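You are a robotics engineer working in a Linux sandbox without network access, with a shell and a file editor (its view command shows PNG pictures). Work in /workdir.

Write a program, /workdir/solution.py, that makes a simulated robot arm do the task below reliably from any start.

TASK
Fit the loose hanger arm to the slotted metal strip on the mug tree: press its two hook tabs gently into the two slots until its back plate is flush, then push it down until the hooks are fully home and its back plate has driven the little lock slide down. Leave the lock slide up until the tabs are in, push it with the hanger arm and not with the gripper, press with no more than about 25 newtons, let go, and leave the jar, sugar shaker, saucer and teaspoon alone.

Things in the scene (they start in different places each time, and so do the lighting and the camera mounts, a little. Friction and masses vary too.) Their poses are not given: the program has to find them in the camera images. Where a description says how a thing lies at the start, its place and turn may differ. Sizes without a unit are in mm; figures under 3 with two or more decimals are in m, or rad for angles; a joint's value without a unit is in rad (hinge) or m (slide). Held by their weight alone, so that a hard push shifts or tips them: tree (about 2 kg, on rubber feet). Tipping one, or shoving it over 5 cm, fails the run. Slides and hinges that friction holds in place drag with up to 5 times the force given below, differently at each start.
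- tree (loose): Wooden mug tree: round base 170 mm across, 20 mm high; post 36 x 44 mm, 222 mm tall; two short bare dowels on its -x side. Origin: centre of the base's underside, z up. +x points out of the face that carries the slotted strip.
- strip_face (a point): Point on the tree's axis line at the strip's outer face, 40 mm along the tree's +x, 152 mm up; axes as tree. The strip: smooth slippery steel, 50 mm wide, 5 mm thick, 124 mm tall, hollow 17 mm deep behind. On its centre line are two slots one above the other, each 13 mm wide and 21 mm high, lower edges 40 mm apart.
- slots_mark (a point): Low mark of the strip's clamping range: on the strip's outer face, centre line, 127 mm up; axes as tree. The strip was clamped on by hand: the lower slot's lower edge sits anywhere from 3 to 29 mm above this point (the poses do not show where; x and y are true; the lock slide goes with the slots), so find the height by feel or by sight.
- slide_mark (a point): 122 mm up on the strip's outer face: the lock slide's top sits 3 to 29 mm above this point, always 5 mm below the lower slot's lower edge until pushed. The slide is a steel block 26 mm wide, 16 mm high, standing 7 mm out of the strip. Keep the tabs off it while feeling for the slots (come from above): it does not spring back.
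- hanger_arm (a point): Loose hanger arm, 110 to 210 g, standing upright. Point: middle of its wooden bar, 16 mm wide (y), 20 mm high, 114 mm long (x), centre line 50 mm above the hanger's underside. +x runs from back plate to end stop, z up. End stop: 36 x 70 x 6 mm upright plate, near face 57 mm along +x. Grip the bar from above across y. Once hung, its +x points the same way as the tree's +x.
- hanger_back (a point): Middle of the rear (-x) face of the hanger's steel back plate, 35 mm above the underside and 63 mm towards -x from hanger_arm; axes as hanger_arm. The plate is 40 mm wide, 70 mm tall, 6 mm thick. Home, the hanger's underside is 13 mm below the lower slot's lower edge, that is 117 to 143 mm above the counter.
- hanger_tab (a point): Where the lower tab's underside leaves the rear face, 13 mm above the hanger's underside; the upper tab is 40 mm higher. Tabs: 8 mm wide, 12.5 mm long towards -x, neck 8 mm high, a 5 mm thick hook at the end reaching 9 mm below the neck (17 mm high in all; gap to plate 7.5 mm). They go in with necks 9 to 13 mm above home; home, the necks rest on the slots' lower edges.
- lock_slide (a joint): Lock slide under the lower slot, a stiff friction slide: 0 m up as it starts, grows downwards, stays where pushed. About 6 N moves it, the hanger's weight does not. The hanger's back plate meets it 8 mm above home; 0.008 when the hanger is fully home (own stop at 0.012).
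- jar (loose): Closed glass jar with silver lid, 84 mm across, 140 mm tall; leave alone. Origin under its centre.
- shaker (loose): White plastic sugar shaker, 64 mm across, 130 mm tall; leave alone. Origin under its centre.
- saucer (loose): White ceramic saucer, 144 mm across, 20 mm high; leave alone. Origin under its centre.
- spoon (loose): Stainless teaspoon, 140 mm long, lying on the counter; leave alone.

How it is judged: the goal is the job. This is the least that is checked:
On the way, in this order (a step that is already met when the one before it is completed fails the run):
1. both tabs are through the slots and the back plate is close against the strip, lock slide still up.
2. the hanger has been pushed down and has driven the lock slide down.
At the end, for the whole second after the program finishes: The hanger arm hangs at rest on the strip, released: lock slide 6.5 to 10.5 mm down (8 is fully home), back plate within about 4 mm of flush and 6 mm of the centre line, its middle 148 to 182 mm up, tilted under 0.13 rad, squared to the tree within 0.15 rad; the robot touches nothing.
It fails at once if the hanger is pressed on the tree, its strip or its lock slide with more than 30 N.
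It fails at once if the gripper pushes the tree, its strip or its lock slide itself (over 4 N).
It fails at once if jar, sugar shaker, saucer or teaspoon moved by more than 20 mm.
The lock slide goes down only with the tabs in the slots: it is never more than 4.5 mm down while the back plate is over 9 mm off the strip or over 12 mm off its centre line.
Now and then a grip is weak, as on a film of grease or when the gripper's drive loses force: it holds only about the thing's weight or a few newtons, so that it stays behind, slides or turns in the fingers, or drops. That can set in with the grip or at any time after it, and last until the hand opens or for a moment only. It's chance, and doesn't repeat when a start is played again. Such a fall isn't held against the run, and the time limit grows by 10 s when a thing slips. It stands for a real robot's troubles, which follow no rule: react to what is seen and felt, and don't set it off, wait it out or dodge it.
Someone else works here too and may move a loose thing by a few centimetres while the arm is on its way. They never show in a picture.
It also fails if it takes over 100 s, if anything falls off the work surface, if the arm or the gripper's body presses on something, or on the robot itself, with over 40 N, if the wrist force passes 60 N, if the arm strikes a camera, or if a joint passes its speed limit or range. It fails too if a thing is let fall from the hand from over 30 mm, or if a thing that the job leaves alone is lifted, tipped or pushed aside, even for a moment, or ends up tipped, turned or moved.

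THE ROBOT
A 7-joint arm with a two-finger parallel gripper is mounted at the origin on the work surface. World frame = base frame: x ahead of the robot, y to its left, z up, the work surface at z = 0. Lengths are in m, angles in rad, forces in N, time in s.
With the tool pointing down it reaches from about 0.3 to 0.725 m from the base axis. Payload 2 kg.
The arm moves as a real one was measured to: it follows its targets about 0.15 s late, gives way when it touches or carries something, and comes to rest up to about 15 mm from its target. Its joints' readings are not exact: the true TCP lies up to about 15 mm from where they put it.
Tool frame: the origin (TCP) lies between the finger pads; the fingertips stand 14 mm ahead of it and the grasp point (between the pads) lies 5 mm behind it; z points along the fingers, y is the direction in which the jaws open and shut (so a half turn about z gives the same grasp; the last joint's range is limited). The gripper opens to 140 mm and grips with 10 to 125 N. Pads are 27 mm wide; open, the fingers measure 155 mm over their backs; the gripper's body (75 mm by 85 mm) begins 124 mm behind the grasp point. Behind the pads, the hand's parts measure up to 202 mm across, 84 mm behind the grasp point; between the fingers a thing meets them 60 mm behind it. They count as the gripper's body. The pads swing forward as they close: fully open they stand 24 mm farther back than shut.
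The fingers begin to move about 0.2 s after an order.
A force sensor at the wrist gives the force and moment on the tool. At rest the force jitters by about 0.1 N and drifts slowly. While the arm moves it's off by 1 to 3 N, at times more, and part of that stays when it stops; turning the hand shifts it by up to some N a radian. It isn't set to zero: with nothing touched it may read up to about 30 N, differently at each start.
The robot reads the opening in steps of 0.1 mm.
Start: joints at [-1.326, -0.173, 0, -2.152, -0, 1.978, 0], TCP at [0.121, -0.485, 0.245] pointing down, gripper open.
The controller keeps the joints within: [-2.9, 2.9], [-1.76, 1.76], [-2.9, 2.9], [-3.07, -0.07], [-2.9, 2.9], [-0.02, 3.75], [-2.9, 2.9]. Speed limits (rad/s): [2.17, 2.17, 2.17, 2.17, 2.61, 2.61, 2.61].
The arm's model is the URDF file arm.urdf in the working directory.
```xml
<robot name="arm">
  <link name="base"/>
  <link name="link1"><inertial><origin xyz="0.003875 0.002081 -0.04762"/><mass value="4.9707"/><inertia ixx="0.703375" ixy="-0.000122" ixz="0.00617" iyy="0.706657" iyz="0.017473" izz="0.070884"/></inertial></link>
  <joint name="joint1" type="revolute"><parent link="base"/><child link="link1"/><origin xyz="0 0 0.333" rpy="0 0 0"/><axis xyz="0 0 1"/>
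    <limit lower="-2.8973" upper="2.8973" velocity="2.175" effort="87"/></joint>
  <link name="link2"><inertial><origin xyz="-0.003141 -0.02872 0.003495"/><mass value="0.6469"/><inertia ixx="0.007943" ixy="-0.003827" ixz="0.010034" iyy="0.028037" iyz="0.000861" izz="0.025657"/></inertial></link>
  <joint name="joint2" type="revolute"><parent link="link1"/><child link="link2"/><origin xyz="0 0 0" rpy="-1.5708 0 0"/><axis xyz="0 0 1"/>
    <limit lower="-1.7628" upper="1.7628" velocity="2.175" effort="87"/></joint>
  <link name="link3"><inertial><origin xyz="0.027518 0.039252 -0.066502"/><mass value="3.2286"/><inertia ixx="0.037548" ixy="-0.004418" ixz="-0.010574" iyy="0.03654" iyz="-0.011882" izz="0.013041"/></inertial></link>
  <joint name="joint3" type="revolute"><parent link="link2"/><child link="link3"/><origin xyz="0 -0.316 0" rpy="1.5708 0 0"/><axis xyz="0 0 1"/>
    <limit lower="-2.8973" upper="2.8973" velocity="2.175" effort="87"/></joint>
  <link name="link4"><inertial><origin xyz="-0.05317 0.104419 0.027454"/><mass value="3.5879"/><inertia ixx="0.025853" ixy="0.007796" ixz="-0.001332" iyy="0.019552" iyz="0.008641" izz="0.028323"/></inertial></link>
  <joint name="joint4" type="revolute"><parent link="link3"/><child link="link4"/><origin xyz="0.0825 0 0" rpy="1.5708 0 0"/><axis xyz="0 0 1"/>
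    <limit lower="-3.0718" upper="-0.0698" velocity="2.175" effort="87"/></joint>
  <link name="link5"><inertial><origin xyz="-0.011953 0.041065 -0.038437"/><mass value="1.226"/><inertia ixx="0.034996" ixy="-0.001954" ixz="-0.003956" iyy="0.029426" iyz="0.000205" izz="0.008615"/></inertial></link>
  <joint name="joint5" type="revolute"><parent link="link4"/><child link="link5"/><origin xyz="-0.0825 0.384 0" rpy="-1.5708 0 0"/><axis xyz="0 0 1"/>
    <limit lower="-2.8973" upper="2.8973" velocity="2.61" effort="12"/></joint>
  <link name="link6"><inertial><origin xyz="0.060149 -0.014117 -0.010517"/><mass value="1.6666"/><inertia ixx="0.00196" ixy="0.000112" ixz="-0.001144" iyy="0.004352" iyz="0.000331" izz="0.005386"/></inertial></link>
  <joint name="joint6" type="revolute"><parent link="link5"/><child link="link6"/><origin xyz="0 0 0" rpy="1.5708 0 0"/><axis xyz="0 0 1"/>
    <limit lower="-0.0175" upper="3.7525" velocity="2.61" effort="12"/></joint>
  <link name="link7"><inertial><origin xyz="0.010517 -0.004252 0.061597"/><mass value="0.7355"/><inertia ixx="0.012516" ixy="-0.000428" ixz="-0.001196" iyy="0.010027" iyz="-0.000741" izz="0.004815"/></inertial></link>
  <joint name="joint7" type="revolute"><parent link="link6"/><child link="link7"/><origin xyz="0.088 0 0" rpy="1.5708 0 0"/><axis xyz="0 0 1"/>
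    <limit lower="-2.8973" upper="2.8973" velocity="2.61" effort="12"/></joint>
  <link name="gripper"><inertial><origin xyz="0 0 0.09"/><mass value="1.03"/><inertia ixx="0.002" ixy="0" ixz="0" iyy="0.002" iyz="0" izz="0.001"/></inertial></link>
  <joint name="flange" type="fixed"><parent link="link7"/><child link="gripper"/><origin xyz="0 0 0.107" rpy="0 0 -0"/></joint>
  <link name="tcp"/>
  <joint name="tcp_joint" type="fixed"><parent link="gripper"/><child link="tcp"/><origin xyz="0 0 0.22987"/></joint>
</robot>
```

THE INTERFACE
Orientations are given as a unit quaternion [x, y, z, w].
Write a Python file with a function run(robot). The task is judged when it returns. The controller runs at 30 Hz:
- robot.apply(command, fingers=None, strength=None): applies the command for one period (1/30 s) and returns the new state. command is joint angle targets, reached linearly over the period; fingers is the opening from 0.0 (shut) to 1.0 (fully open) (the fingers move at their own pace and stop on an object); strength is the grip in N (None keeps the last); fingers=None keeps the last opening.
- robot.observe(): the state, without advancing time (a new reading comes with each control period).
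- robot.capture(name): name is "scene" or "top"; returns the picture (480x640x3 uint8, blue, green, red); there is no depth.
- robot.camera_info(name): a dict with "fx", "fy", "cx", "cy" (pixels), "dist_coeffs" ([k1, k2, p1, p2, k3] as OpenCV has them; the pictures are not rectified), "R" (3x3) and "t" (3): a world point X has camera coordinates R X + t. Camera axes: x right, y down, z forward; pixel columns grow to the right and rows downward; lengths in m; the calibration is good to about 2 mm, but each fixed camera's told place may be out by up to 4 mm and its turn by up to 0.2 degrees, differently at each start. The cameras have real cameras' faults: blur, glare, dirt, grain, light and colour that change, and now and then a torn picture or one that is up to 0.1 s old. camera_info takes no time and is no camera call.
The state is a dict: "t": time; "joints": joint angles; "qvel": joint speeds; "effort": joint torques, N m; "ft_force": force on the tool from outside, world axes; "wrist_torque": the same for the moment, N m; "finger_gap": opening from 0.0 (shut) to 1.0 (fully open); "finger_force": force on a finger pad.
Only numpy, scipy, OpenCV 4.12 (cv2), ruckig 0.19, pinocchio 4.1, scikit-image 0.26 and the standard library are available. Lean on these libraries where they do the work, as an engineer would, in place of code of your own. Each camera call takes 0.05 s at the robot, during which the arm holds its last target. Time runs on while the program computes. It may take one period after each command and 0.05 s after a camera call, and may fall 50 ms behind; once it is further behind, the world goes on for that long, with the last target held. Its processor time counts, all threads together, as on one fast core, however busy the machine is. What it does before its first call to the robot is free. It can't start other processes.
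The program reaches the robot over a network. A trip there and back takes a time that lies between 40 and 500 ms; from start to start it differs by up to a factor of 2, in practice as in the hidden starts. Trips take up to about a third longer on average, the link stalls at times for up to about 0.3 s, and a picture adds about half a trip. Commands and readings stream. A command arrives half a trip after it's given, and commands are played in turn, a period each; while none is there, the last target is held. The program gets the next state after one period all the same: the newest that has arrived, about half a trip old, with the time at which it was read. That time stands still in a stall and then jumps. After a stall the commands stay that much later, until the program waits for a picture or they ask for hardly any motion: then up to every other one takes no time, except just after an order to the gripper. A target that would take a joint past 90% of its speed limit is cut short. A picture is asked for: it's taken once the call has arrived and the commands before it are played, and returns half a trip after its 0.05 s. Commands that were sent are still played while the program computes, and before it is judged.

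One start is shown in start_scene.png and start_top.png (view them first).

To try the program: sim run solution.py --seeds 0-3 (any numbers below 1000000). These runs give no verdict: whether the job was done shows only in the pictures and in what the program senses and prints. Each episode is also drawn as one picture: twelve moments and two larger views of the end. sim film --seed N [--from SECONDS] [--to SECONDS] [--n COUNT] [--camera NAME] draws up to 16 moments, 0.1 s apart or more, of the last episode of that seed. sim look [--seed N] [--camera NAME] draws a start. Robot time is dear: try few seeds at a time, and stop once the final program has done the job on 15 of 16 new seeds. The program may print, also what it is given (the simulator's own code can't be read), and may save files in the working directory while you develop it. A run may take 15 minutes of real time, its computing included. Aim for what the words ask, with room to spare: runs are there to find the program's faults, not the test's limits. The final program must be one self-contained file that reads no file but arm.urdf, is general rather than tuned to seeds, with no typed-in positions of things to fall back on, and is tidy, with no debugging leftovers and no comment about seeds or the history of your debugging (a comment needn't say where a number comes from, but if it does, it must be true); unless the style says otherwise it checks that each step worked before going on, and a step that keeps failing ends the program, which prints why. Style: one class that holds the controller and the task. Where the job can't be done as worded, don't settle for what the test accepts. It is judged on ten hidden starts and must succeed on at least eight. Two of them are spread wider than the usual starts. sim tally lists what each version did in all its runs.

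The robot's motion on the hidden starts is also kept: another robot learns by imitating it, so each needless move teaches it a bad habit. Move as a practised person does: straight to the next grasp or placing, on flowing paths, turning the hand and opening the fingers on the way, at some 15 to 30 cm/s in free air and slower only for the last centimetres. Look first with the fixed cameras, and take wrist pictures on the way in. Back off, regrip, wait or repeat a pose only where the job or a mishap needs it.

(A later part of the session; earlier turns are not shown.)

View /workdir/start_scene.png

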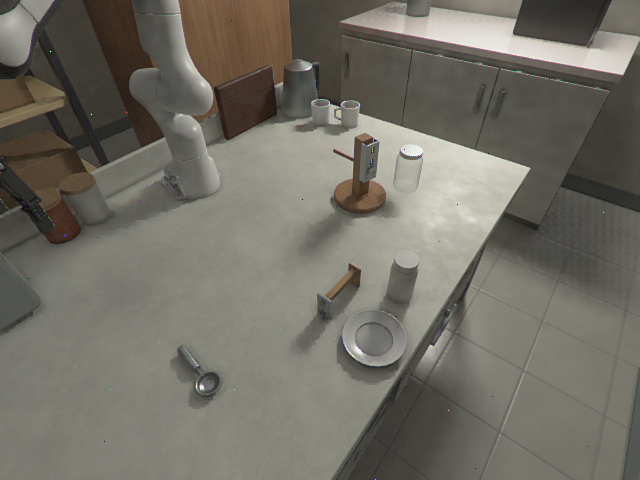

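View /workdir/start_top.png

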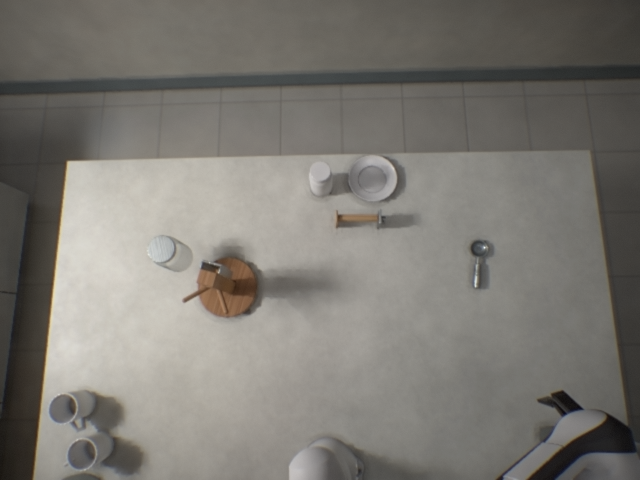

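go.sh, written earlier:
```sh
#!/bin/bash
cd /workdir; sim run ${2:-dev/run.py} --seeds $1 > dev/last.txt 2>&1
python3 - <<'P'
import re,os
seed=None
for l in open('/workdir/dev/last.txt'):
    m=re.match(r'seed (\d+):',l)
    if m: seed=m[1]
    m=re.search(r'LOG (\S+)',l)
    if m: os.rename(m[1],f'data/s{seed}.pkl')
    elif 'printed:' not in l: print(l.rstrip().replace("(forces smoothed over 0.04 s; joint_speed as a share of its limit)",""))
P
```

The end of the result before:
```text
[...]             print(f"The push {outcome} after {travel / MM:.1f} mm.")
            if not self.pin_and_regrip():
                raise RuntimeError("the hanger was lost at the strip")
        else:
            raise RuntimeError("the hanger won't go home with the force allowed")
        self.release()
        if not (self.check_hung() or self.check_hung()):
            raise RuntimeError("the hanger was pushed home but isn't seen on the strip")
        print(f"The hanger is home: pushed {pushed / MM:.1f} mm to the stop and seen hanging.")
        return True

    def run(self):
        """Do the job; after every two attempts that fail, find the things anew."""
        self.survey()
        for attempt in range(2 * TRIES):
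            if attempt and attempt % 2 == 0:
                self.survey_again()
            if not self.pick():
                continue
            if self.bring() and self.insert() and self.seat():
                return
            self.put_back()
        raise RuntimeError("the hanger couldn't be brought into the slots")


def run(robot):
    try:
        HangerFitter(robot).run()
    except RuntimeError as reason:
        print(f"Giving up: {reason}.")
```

```bash
cd /workdir && md5sum solution.py; sim run solution.py --seeds 400-405 | grep -v "printed:\|drawn" | sed 's/(forces smoothed[^)]*)//'
```

```text
fcc4f344d340c3b7387b5576bdf754d2  solution.py
seed 400: ran (18.64 s, 1.29 s of it while the program computed)
  peaks : {'wrist_N': 15.83, 'joint_speed': 0.45}
    The hanger is home: pushed 9.0 mm to the stop and seen hanging.
seed 401: ran (18.26 s, 1.15 s of it while the program computed)
  peaks : {'wrist_N': 15.93, 'joint_speed': 0.45}; upsets: ['hanger was moved 19 mm at 3.8 s']
    The hanger is home: pushed 8.8 mm to the stop and seen hanging.
seed 402: ran (20.01 s, 1.77 s of it while the program computed)
  peaks : {'wrist_N': 17.39, 'joint_speed': 0.47}; upsets: ['hanger was moved 20 mm at 4.4 s']
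    The hanger is home: pushed 9.4 mm to the stop and seen hanging.
seed 403: ran (33.3 s, 1.02 s of it while the program computed)
  peaks : {'wrist_N': 25.73, 'joint_speed': 0.35}; upsets: ['hanger was moved 28 mm at 4.9 s']
    The grip faltered, or the hanger met something, on the way.
    The grip is weak; gripping again.
    The hanger is home: pushed 6.5 mm to the stop and seen hanging.
seed 404: ran (19.11 s, 0.97 s of it while the program computed)
  peaks : {'wrist_N': 16.69, 'joint_speed': 0.46}; upsets: ['hanger was moved 27 mm at 3.6 s']
    The hanger is home: pushed 8.2 mm to the stop and seen hanging.
seed 405: ran (18.42 s, 0.99 s of it while the program computed)
  peaks : {'wrist_N': 16.59, 'joint_speed': 0.41}
    The hanger is home: pushed 8.7 mm to the stop and seen hanging.
6 run
```

```bash
cd /workdir && sim film --seed 403 --from 26 --to 33 --n 8; cp pics/$(ls -t pics | grep "film_.*_403" | head -1) pics/f403.png; dev/go.sh 403; OMP_NUM_THREADS=1 python3 dev/an.py 403 11 30
```

View /workdir/pics/p.png

View /workdir/pics/f403.png

```text
picture: /workdir/pics/part_6_403.png
seed 403: ran (24.65 s, 1.52 s of it while the program computed)
  peaks : {'wrist_N': 26.22, 'joint_speed': 0.35}; upsets: ['hanger was moved 28 mm at 5.1 s']
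    The grip is weak; gripping again.
    The hanger is home: pushed 6.5 mm to the stop and seen hanging.
seed 403 drawn, picture: /workdir/pics/film_159_403.png
1 run
lag 8 [[1.27, 0.02, 0.75, 1.29, 0.86, 0.89, 0.41], [-1.02, -3.28, -0.69, -0.21, -0.89, -0.81, -0.38]]
```

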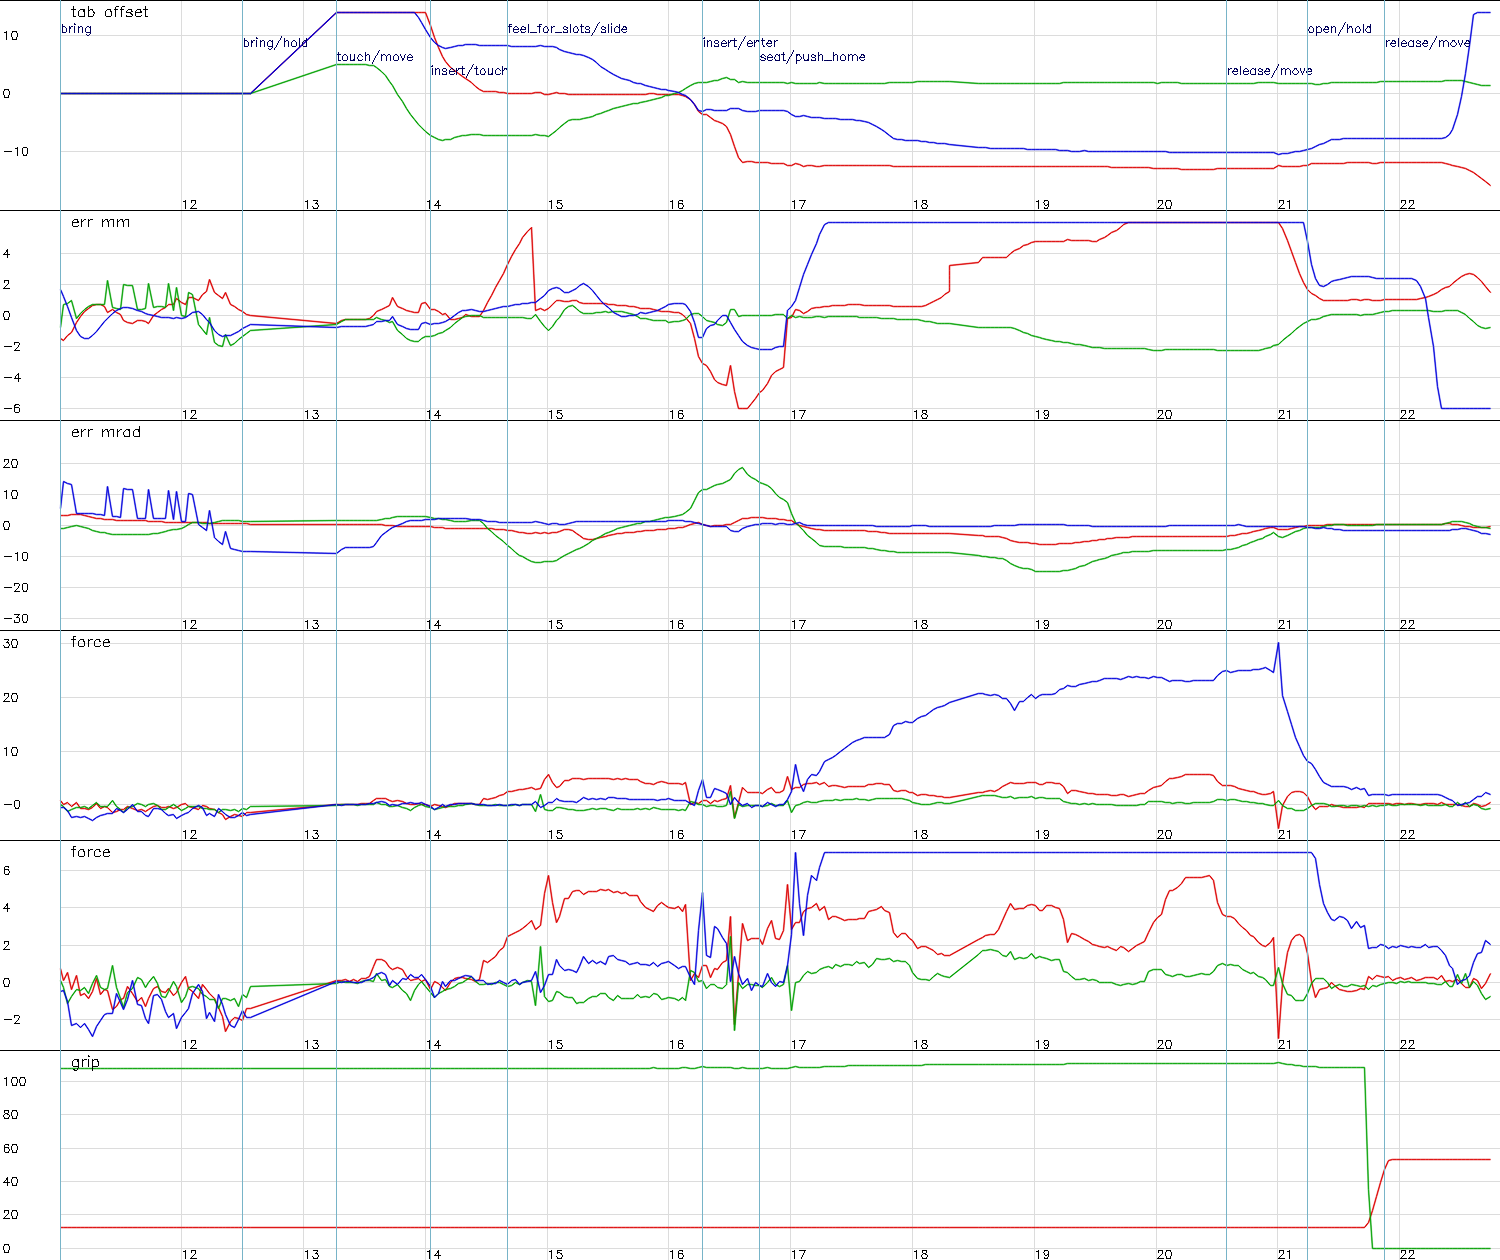

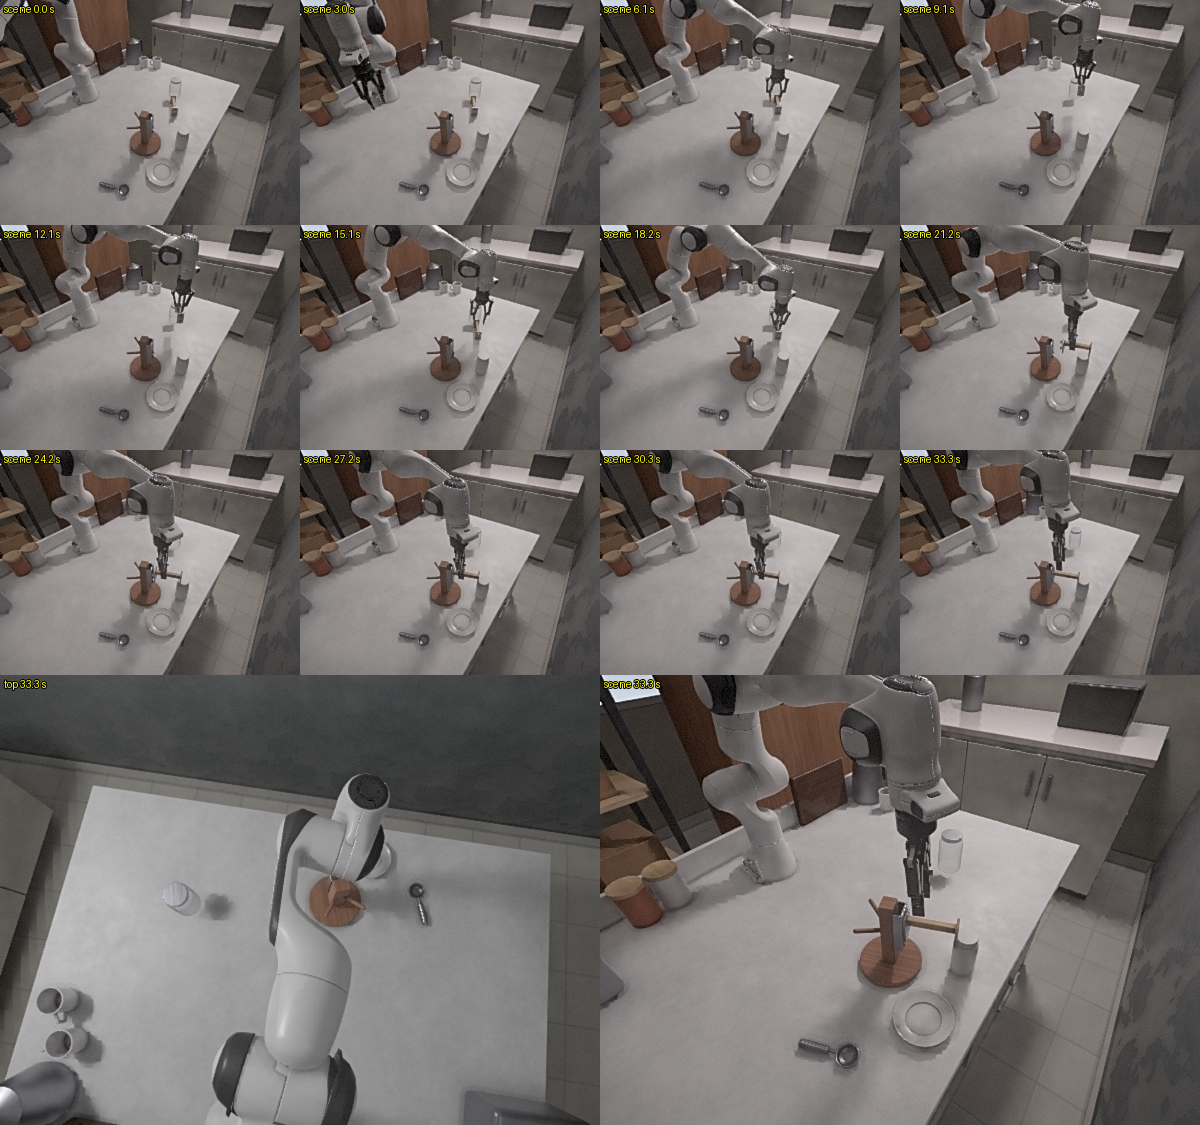

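```bash
cd /workdir && cat > dev/sh.py <<'E'
import sys; sys.path.insert(0,'/workdir/dev')
from an import *
d=load(403); tree=d['log'][-1]['tree']; print(tree)
SH=S.solid(S.rod('white',(0,0,0),(0,0,130),32,24,6))
H=S.strip_pose(tree)@S.pose((S.BACK,0,S.HOME_ABOVE_SLOT)); stop=S.carry(H,[.06,0,-.05]); print('stop',stop)
ims=[]
for i in(0,1):
    v=view(d,i); G=S.lattice(np.arange(-.07,.071,.01),np.arange(-.07,.071,.01),[0])+np.r_[stop[:2],0]
    roi=S.window(v,[(SH,S.pose(g)) for g in G[[0,14,-15,-1]]],2)
    g=min(G,key=lambda g:S.misfit(v,S.tree_bodies(v,tree)+[(SH,S.pose(g))],roi))
    p=S.fit(v,lambda p:[(SH,S.pose((*p,0)))],g[:2],[.01,.01],[1e-3]*2,[2,2,1,1,0],S.window(v,[(SH,S.pose(g))],9))
    print(p,'in hanger frame, from stop',(S.carry(np.linalg.inv(H),np.r_[p,0])-[.06,0,0])[:2]*1e3)
    ims.append(overlay(v,S.tree_bodies(v,tree)+[(SH,S.pose((*p,0))),(S.HANGER,H)],S.project(v,stop),120,5))
v=view(d,len(d['pics'])-1); ims.append(overlay(v,[],S.project(v,stop),120,5,0)); sheet(ims,3)
E
OMP_NUM_THREADS=1 python3 dev/sh.py
```

View /workdir/pics/z.png

```text
[ 0.6009 -0.1017  0.3502  0.1394]
stop [ 0.754  -0.0458  0.1264]
[ 0.7661 -0.0031] in hanger frame, from stop [25.993  35.9658]
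[ 0.7264 -0.0405] in hanger frame, from stop [-24.1038  14.3757]
```

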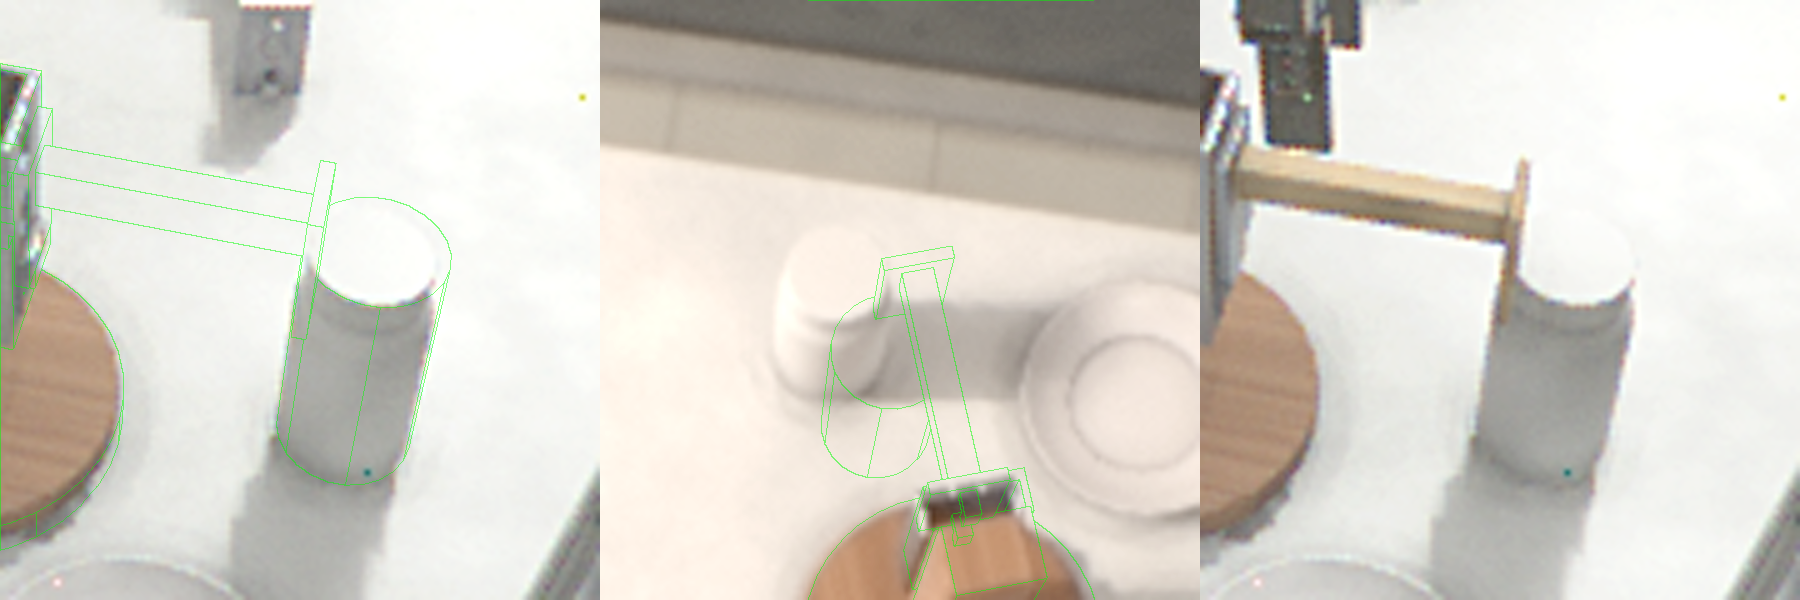

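```bash
cd /workdir && cat > dev/sh2.py <<'E'
import sys,glob; sys.path.insert(0,'/workdir/dev')
from fake import *
from multiprocessing import Pool
SH=S.solid(S.rod('white',(0,0,0),(0,0,108),32,24,6)+S.rod('lid',(0,0,112),(0,0,130),29,24,6))
def one(seed):
    r=Fake(seed); t=r.task=S.HangerFitter(r); t.survey(); tree=t.tree; V=[S.make_view(r.info[c],r.capture(c)) for c in('scene','top')]; v=V[0]
    G=S.lattice(np.arange(.70,.83,.008),np.arange(-.07,.091,.008),[0]); sc=[]
    lg=cv2.GaussianBlur(np.log(v['image'].astype(np.float32).mean(2)+5),(0,0),1)
    side=S.project(v,np.array([.76,0,.05]))
    for g in G:
        u=np.cross(g-v['eye'],[0,0,1]); u/=np.linalg.norm(u); f=np.cross(u,[0,0,1]); f*=np.sign(f@(v['eye']-g))
        at=lambda P:np.mean([lg[int(round(y)),int(round(x))] for x,y in S.project(v,np.array(P))])
        A=np.linspace(-1.1,1.1,7); ring=lambda r,z:[g+r*(np.cos(a)*f+np.sin(a)*u)+[0,0,z] for a in A]
        sc.append(2*(at(ring(.023,.13))-at(ring(.029,.12)))+sum(min(.3,at([g+s*.038*u+[0,0,z] for z in(.03,.06,.09)])-at([g+s*.026*u+[0,0,z] for z in(.03,.06,.09)])) for s in(1,-1)))
    g=G[np.argmax(sc)]
    p=S.fit(v,lambda p:[(SH,S.pose((*p,0)))],g[:2],[.01,.01],[1e-3]*2,[2,1,1,0],S.window(v,[(SH,S.pose(g))],9))
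    H=S.strip_pose(tree)@S.pose((S.BACK,0,S.HOME_ABOVE_SLOT)); q=(S.carry(np.linalg.inv(H),np.r_[p,0])-[.06,0,0])[:2]*1e3
    im=overlay(v,[(SH,S.pose((*p,0)))],S.project(v,np.r_[p,.07]),76,2); cv2.putText(im,str(seed),(2,12),0,.45,(0,0,255))
    return np.r_[seed,p*1e3,q,np.linalg.norm(np.maximum(abs(q)-[3,18],0))-29,tree[3]*1e3-13,np.linalg.norm(p-tree[:2])*1e3],im
seeds=sorted(int(f[6:9]) for f in glob.glob('data/g*_info.json'))
with Pool(4) as P: R=P.map(one,seeds)
A=np.array([r[0] for r in R]); np.set_printoptions(precision=0)
print('seed x y rel_x rel_y clearance underside dist'); print(A[np.argsort(A[:,5])[:14]]); print(A[:,1:3].min(0),A[:,1:3].max(0),np.sort(A[:,7])[:8]); sheet([r[1] for r in R],13)
E
OMP_NUM_THREADS=1 python3 dev/sh2.py
```

View /workdir/pics/z.png

```text
seed x y rel_x rel_y clearance underside dist
[[334. 737. -22.  -4. -18. -28. 141. 160.]
 [355. 716.  24.   7. -20. -24. 137. 171.]
 [316. 774. -14.   4. -57.  10. 136. 176.]
 [315. 783.  38. -24. -64.  21. 124. 153.]
 [ 17. 765.  27. -13. -88.  42. 115. 174.]
 [  2. 732. -10.  75. -25.  43. 135. 239.]
 [323. 719.  -1.  16.  89.  43. 129. 200.]
 [333. 771.  60.   4.  91.  44. 120. 191.]
 [ 11. 763. -25.  71. -52.  48. 133. 240.]
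 [311. 766.   5.   3. -95.  48. 120. 191.]
 [358. 779.  15.  45. -87.  52. 121. 226.]
 [324. 735. -10.  -4. 104.  57. 143. 189.]
 [  6. 726.  54.  82. -53.  58. 121. 251.]
 [354. 723. -12.  10. 105.  58. 138. 202.]]
[710. -62.] [831.  64.] [153. 160. 171. 174. 176. 180. 189. 191.]
```

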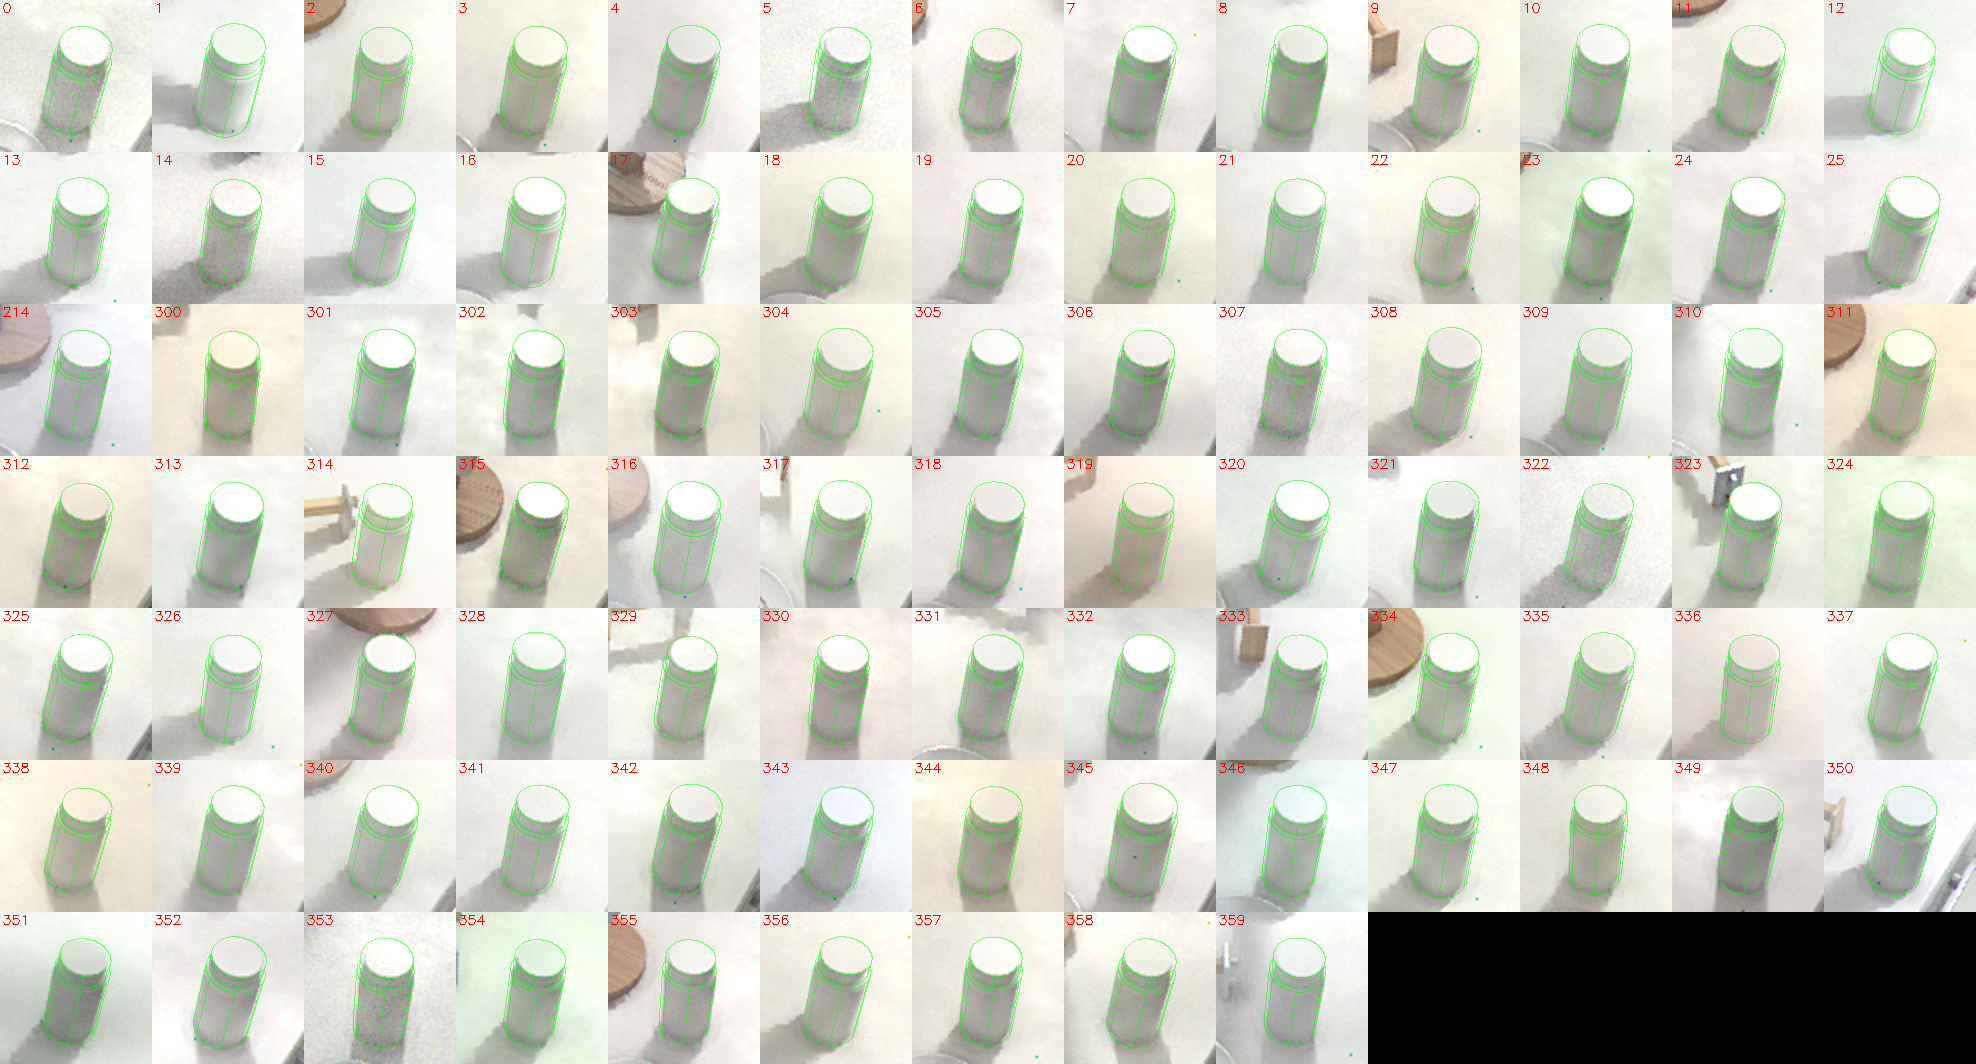

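```bash
cd /workdir && cat > dev/tr.py <<'E'
import sys,glob; sys.path.insert(0,'/workdir/dev')
from an import *
for s in sorted(int(f[6:-4]) for f in glob.glob('data/s*.pkl')):
    L=load(s)['log']; I=[i for i,l in enumerate(L) if 'push_home' in l['ph']]
    if not I: continue
    I=[i for i in I if all(j in I for j in range(i,I[-1]))]; z=lambda i:fk(L[i]['state']['joints'])[2,3]*1e3; F=lambda i:np.mean([L[j]['state']['ft_force'][2]-L[j]['zero'][2] for j in(i-1,i)])
    top=[i for i in I if F(i)<3]; top=top[-1] if top else I[0]
    o=[i for i in range(I[-1],len(L)) if 'open' in L[i]['ph']]
    if o: print(s,'loaded %.1f  at open start %.1f (%.0f N)  at open end %.1f'%(z(top)-z(I[-1]),z(top)-z(o[0]),F(o[0]),z(top)-z(o[0]+next((k for k in range(40) if o[0]+k not in o))-1)))
E
OMP_NUM_THREADS=1 python3 dev/tr.py
```

```text
1 loaded 9.1  at open start 8.1 (-0 N)  at open end 7.8
2 loaded 8.8  at open start 8.1 (6 N)  at open end 7.6
3 loaded 8.7  at open start 7.7 (1 N)  at open end 7.7
4 loaded 9.2  at open start 8.3 (0 N)  at open end 8.3
5 loaded 8.9  at open start 8.1 (2 N)  at open end 8.0
6 loaded 8.8  at open start 8.2 (2 N)  at open end 8.1
8 loaded 8.7  at open start 7.5 (3 N)  at open end 7.6
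9 loaded 8.6  at open start 7.6 (-0 N)  at open end 7.0
10 loaded 8.5  at open start 7.3 (-1 N)  at open end 8.6
11 loaded 0.0  at open start -0.2 (2 N)  at open end 0.5
12 loaded 8.6  at open start 7.5 (4 N)  at open end 7.3
13 loaded 8.5  at open start 7.3 (-0 N)  at open end 7.3
14 loaded 8.9  at open start 7.8 (1 N)  at open end 7.8
15 loaded 9.1  at open start 8.0 (2 N)  at open end 7.8
16 loaded 1.6  at open start 0.2 (1 N)  at open end 0.2
17 loaded 0.0  at open start 0.3 (-0 N)  at open end 0.9
18 loaded 8.8  at open start 6.9 (-1 N)  at open end 6.7
19 loaded 8.9  at open start 7.6 (0 N)  at open end 7.8
20 loaded 8.7  at open start 7.8 (1 N)  at open end 7.8
24 loaded 8.7  at open start 7.5 (1 N)  at open end 7.4
25 loaded 9.4  at open start 8.2 (0 N)  at open end 8.1
106 loaded 8.8  at open start 7.7 (3 N)  at open end 7.4
214 loaded 8.9  at open start 8.3 (6 N)  at open end 7.9
301 loaded 9.0  at open start 8.2 (0 N)  at open end 7.9
359 loaded 9.4  at open start 8.4 (3 N)  at open end 8.3
403 loaded 5.9  at open start 5.3 (9 N)  at open end 3.5
```

```bash
cd /workdir && PYTHONPATH=dev python3 - <<'E'
from ed import Ed
e=Ed()
e.rep("PUSH_LIMIT = 24.5","PUSH_LIMIT = 23.")
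e.cut('    def release(self):','    def seat','''    def release(self):
        """Take the force off, let go and draw the fingers off the bar. Returns how far the hand sprang back."""
        loaded = self.tool()
        self.target, self.trim = nudged(self.target, self.trim[:3], self.trim[3:]), np.zeros(6)
        self.move(loaded, speed=0.1, free=AXES)
        self.open()
        spring = self.tool()[2, 3] - loaded[2, 3]
        self.move(nudged(self.target, -0.075 * self.target[:3, 2]), speed=0.2)
        return spring

''')
e.rep('''        self.release()
        if not (self.check_hung() or self.check_hung()):
            raise RuntimeError("the hanger was pushed home but isn't seen on the strip")
''','''        pushed -= self.release()
        if not (self.check_hung() or self.check_hung()):
            raise RuntimeError("the hanger was pushed down but isn't seen on the strip")
        if pushed < SLIDE_TRAVEL - 0.002:
            raise RuntimeError(f"the hanger hangs, but something in its way stopped it after {pushed / MM:.1f} mm")
''')
e.save()
E
awk 'length>120{print FILENAME": "FNR}' solution.py; dev/go.sh 403; python3 - <<'E'
import pickle,numpy as np
L=pickle.load(open('/workdir/data/s403.pkl','rb'))['log']; i=[k for k,l in enumerate(L) if 'release' in l['ph']][0]
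print(np.array([np.linalg.norm(l['state']['ft_force']-l['zero']) for l in L[i-4:i+22]]).round(1))
E
echo '["push_home",32,15.9]' > dev/inject.json; dev/go.sh 21 dev/inject.py
```

```text
seed 403: ran (22.77 s, 1.11 s of it while the program computed)
  peaks : {'wrist_N': 20.88, 'joint_speed': 0.35}; upsets: ['hanger was moved 28 mm at 4.9 s']
    Traceback (most recent call last):
      File "/workdir/dev/run.py", line 22, in run
        try: task.run()
             ~~~~~~~~^^
      File "/workdir/solution.py", line 1224, in run
        if self.bring() and self.insert() and self.seat():
                                              ~~~~~~~~~^^
      File "/workdir/solution.py", line 1212, in seat
        raise RuntimeError(f"the hanger hangs, but something in its way stopped it after {pushed / MM:.1f} mm")
    RuntimeError: the hanger hangs, but something in its way stopped it after 3.5 mm
seed 403 drawn, picture: /workdir/pics/film_160_403.png
1 run
[22.9 22.9 22.9 22.9 22.9 22.9 22.9 22.9 22.9 23.  22.9 22.9 22.9 22.9
 22.9 22.9 22.8 22.6 21.2 21.3 20.5 19.1 16.  13.8 12.4 10.1]
seed 21: ran (21.3 s, 1.53 s of it while the program computed)
  peaks : {'wrist_N': 22.09, 'joint_speed': 0.41}
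    INJECT ['push_home', 32, 15.9] 12.6917
    The push slipped after 6.5 mm.
    Gripping again at the strip.
    The hanger is home: pushed 8.3 mm to the stop and seen hanging.
seed 21 drawn, picture: /workdir/pics/film_161_21.png
1 run
```

```bash
cd /workdir && md5sum solution.py; sim run solution.py --seeds 500-507 | grep -v "printed:\|drawn" | sed 's/(forces smoothed[^)]*)//'
```

```text
a89005737b53f47b024dfd1aebe32ecf  solution.py
seed 500: ran (21.47 s, 0.91 s of it while the program computed)
  peaks : {'wrist_N': 17.58, 'joint_speed': 0.41}; upsets: ['hanger was moved 22 mm at 5.6 s']
    The hanger is home: pushed 8.5 mm to the stop and seen hanging.
seed 501: ran (17.48 s, 1.1 s of it while the program computed)
  peaks : {'wrist_N': 17.07, 'joint_speed': 0.34}
    The hanger is home: pushed 7.8 mm to the stop and seen hanging.
seed 502: ran (19.77 s, 1.24 s of it while the program computed)
  peaks : {'wrist_N': 16.14, 'joint_speed': 0.49}; upsets: ['hanger was moved 20 mm at 3.8 s']
    The hanger is home: pushed 8.2 mm to the stop and seen hanging.
seed 503: ran (19.53 s, 1.49 s of it while the program computed)
  peaks : {'wrist_N': 17.03, 'joint_speed': 0.5}
    The hanger is home: pushed 8.1 mm to the stop and seen hanging.
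seed 504: ran (20.62 s, 1.27 s of it while the program computed)
  peaks : {'wrist_N': 16.89, 'joint_speed': 0.45}
    The grip is weak; gripping again.
    The hanger is home: pushed 8.7 mm to the stop and seen hanging.
seed 505: ran (19.03 s, 1.54 s of it while the program computed)
  peaks : {'wrist_N': 16.25, 'joint_speed': 0.47}
    The hanger is home: pushed 7.7 mm to the stop and seen hanging.
seed 506: ran (17.94 s, 1.27 s of it while the program computed)
  peaks : {'wrist_N': 12.21, 'joint_speed': 0.33}; upsets: ['hanger was moved 34 mm at 3.7 s']
    The hanger is home: pushed 7.9 mm to the stop and seen hanging.
seed 507: ran (16.24 s, 1.05 s of it while the program computed)
  peaks : {'wrist_N': 10.82, 'joint_speed': 0.3}
    The hanger is home: pushed 8.1 mm to the stop and seen hanging.
8 run
```

```bash
cd /workdir && sim run solution.py --seeds 508-515 | grep -v "printed:\|drawn" | sed 's/(forces smoothed[^)]*)//'; sim tally | tail -9; md5sum solution.py; python3 - <<'E'
import cv2,glob,numpy as np
ims=[]
for s in range(500,516):
    im=cv2.imread(glob.glob(f'pics/film_*_{s}.png')[-1])[675:,600:][130:400,120:480]
    im=(255*np.clip(im/np.percentile(im,98),0,1)**.8).astype(np.uint8); im=cv2.resize(im,None,fx=1.25,fy=1.25,interpolation=cv2.INTER_CUBIC); cv2.putText(im,str(s),(4,18),0,.6,(0,255,255),2); ims.append(im)
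cv2.imwrite('pics/z.png',np.vstack([np.hstack(ims[i:i+4]) for i in range(0,16,4)]))
E
```

View /workdir/pics/z.png

```text
seed 508: ran (17.38 s, 1.11 s of it while the program computed)
  peaks : {'wrist_N': 15.72, 'joint_speed': 0.48}; upsets: ['hanger was moved 34 mm at 4.3 s']
    The hanger is home: pushed 8.2 mm to the stop and seen hanging.
seed 509: ran (18.43 s, 1.15 s of it while the program computed)
  peaks : {'wrist_N': 17.4, 'joint_speed': 0.39}
    The hanger is home: pushed 7.9 mm to the stop and seen hanging.
seed 510: ran (19.31 s, 1.12 s of it while the program computed)
  peaks : {'wrist_N': 12.76, 'joint_speed': 0.39}
    The grip is weak; gripping again.
    The hanger is home: pushed 8.0 mm to the stop and seen hanging.
seed 511: ran (17.87 s, 1.25 s of it while the program computed)
  peaks : {'wrist_N': 11.11, 'joint_speed': 0.42}
    The hanger is home: pushed 8.0 mm to the stop and seen hanging.
seed 512: ran (18.79 s, 1.02 s of it while the program computed)
  peaks : {'wrist_N': 16.28, 'joint_speed': 0.38}
    The hanger is home: pushed 8.7 mm to the stop and seen hanging.
seed 513: ran (18.59 s, 1.31 s of it while the program computed)
  peaks : {'wrist_N': 15.37, 'joint_speed': 0.48}; upsets: ['hanger was moved 31 mm at 3.8 s']
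    The hanger is home: pushed 8.4 mm to the stop and seen hanging.
seed 514: ran (19.52 s, 0.82 s of it while the program computed)
  peaks : {'wrist_N': 13.37, 'joint_speed': 0.62}
    The hanger is home: pushed 8.1 mm to the stop and seen hanging.
seed 515: ran (19.42 s, 1.42 s of it while the program computed)
  peaks : {'wrist_N': 14.96, 'joint_speed': 0.47}
    The hanger is home: pushed 8.2 mm to the stop and seen hanging.
8 run
version 9, dev/rest.py: 3 runs, on seeds 9-11; peak wrist force 87 N, highest fall 601 mm, largest shift of a thing to be left alone 9 mm
version 10, dev/inject.py: 6 runs, on seeds 9-10,14-15,21; peak wrist force 22 N, highest fall 0 mm, largest shift of a thing to be left alone 0 mm
version 11, dev/err.py: 3 runs, on seeds 16,19-20; peak wrist force 25 N, highest fall 0 mm, largest shift of a thing to be left alone 0 mm
version 12, solution.py: 10 runs, on seeds 100-109; peak wrist force 19 N, highest fall 1 mm, largest shift of a thing to be left alone 0 mm
version 13, dev/run.py: 6 runs, on seeds 106,214,301,359,403; peak wrist force 26 N, highest fall 0 mm, largest shift of a thing to be left alone 0 mm
version 14, solution.py: 16 runs, on seeds 200-215; peak wrist force 19 N, highest fall 80 mm, largest shift of a thing to be left alone 2 mm
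version 15, dev/wrong.py: 1 runs, on seeds 214; peak wrist force 18 N, highest fall 0 mm, largest shift of a thing to be left alone 0 mm
version 16, solution.py: 6 runs, on seeds 400-405; peak wrist force 26 N, highest fall 1 mm, largest shift of a thing to be left alone 0 mm
version 17, solution.py as it stands: 16 runs, on seeds 500-515; peak wrist force 18 N, highest fall 0 mm, largest shift of a thing to be left alone 0 mm
a89005737b53f47b024dfd1aebe32ecf  solution.py
```

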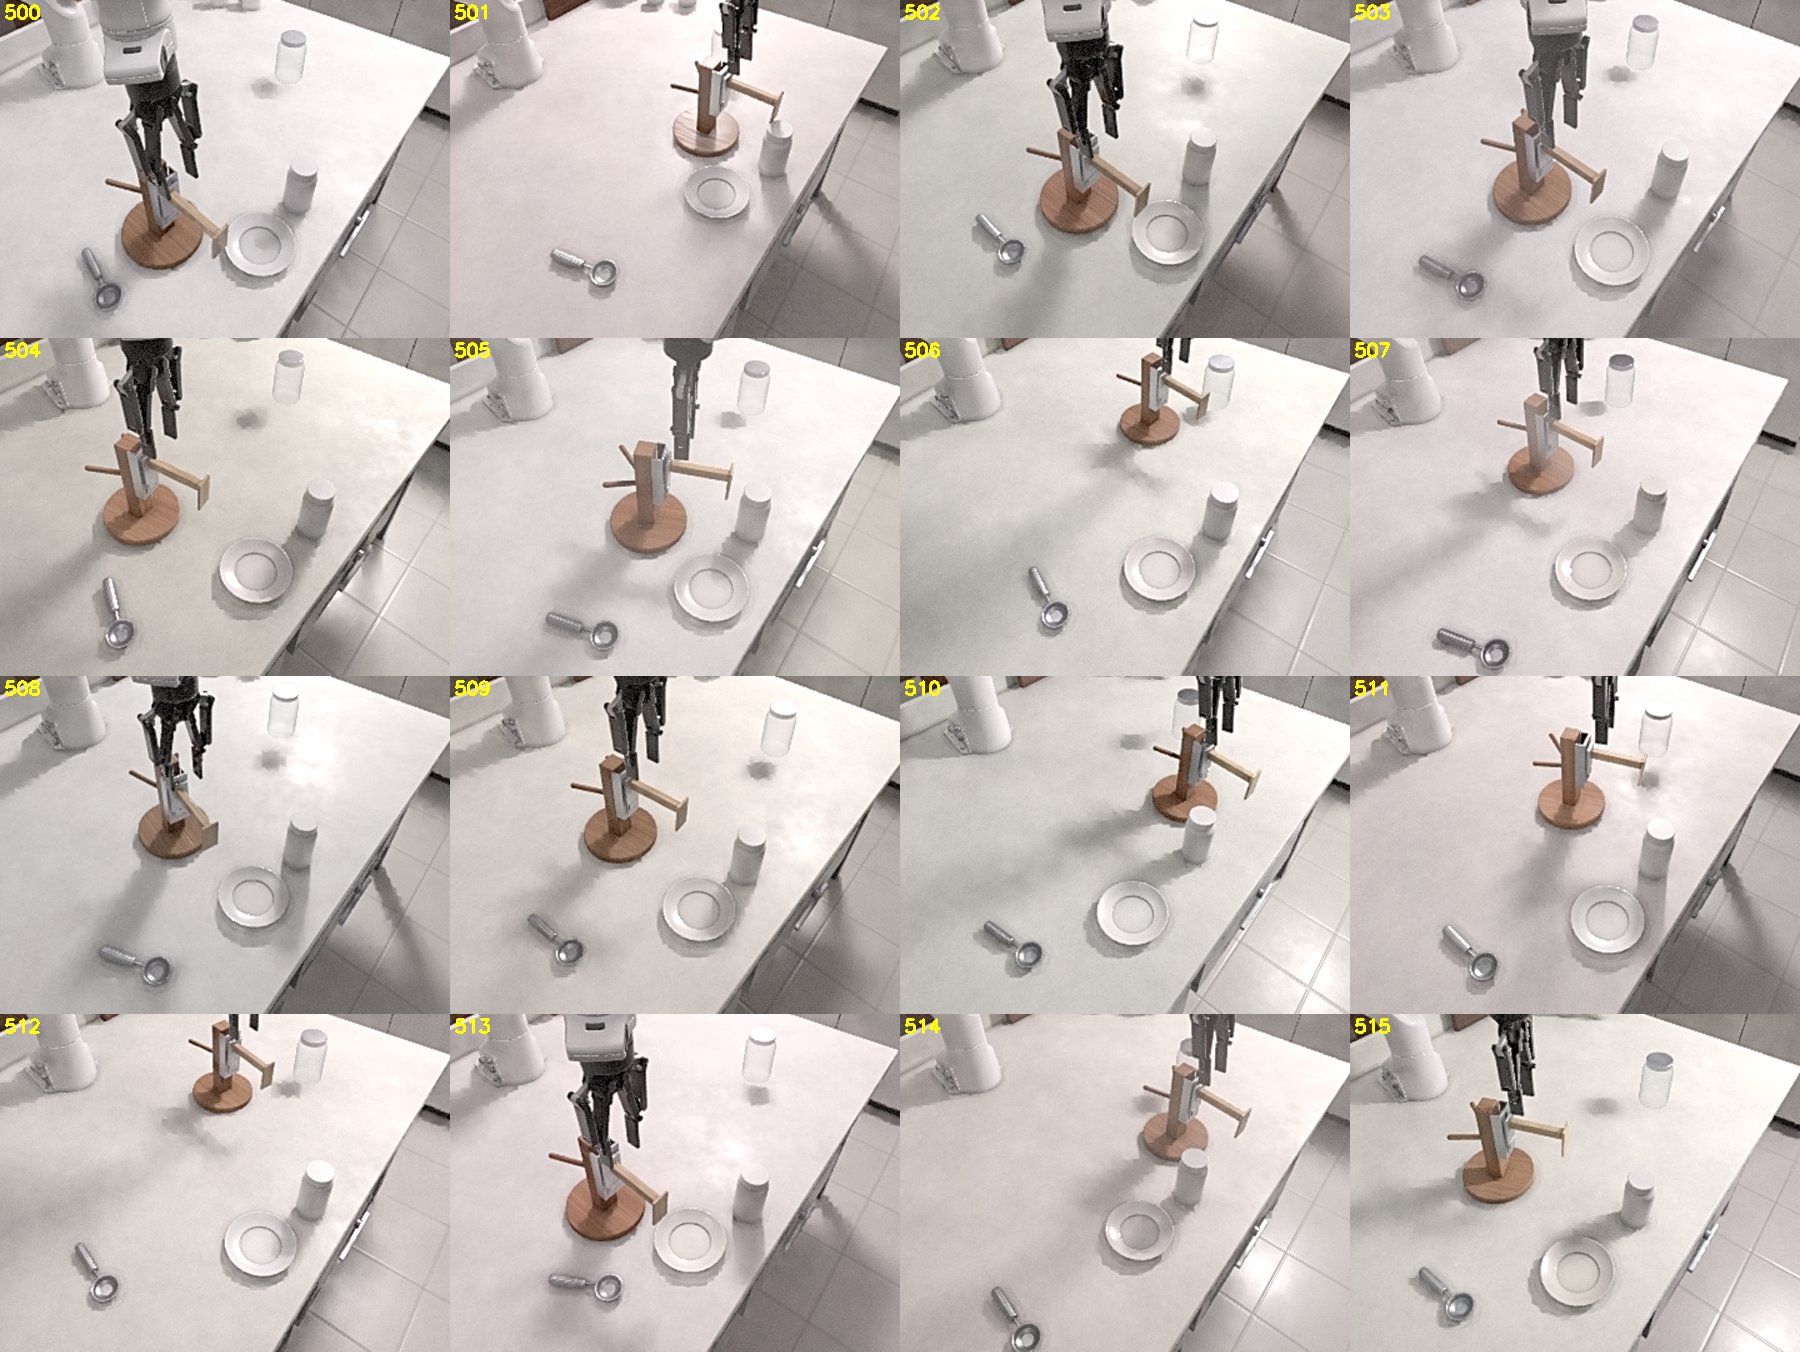

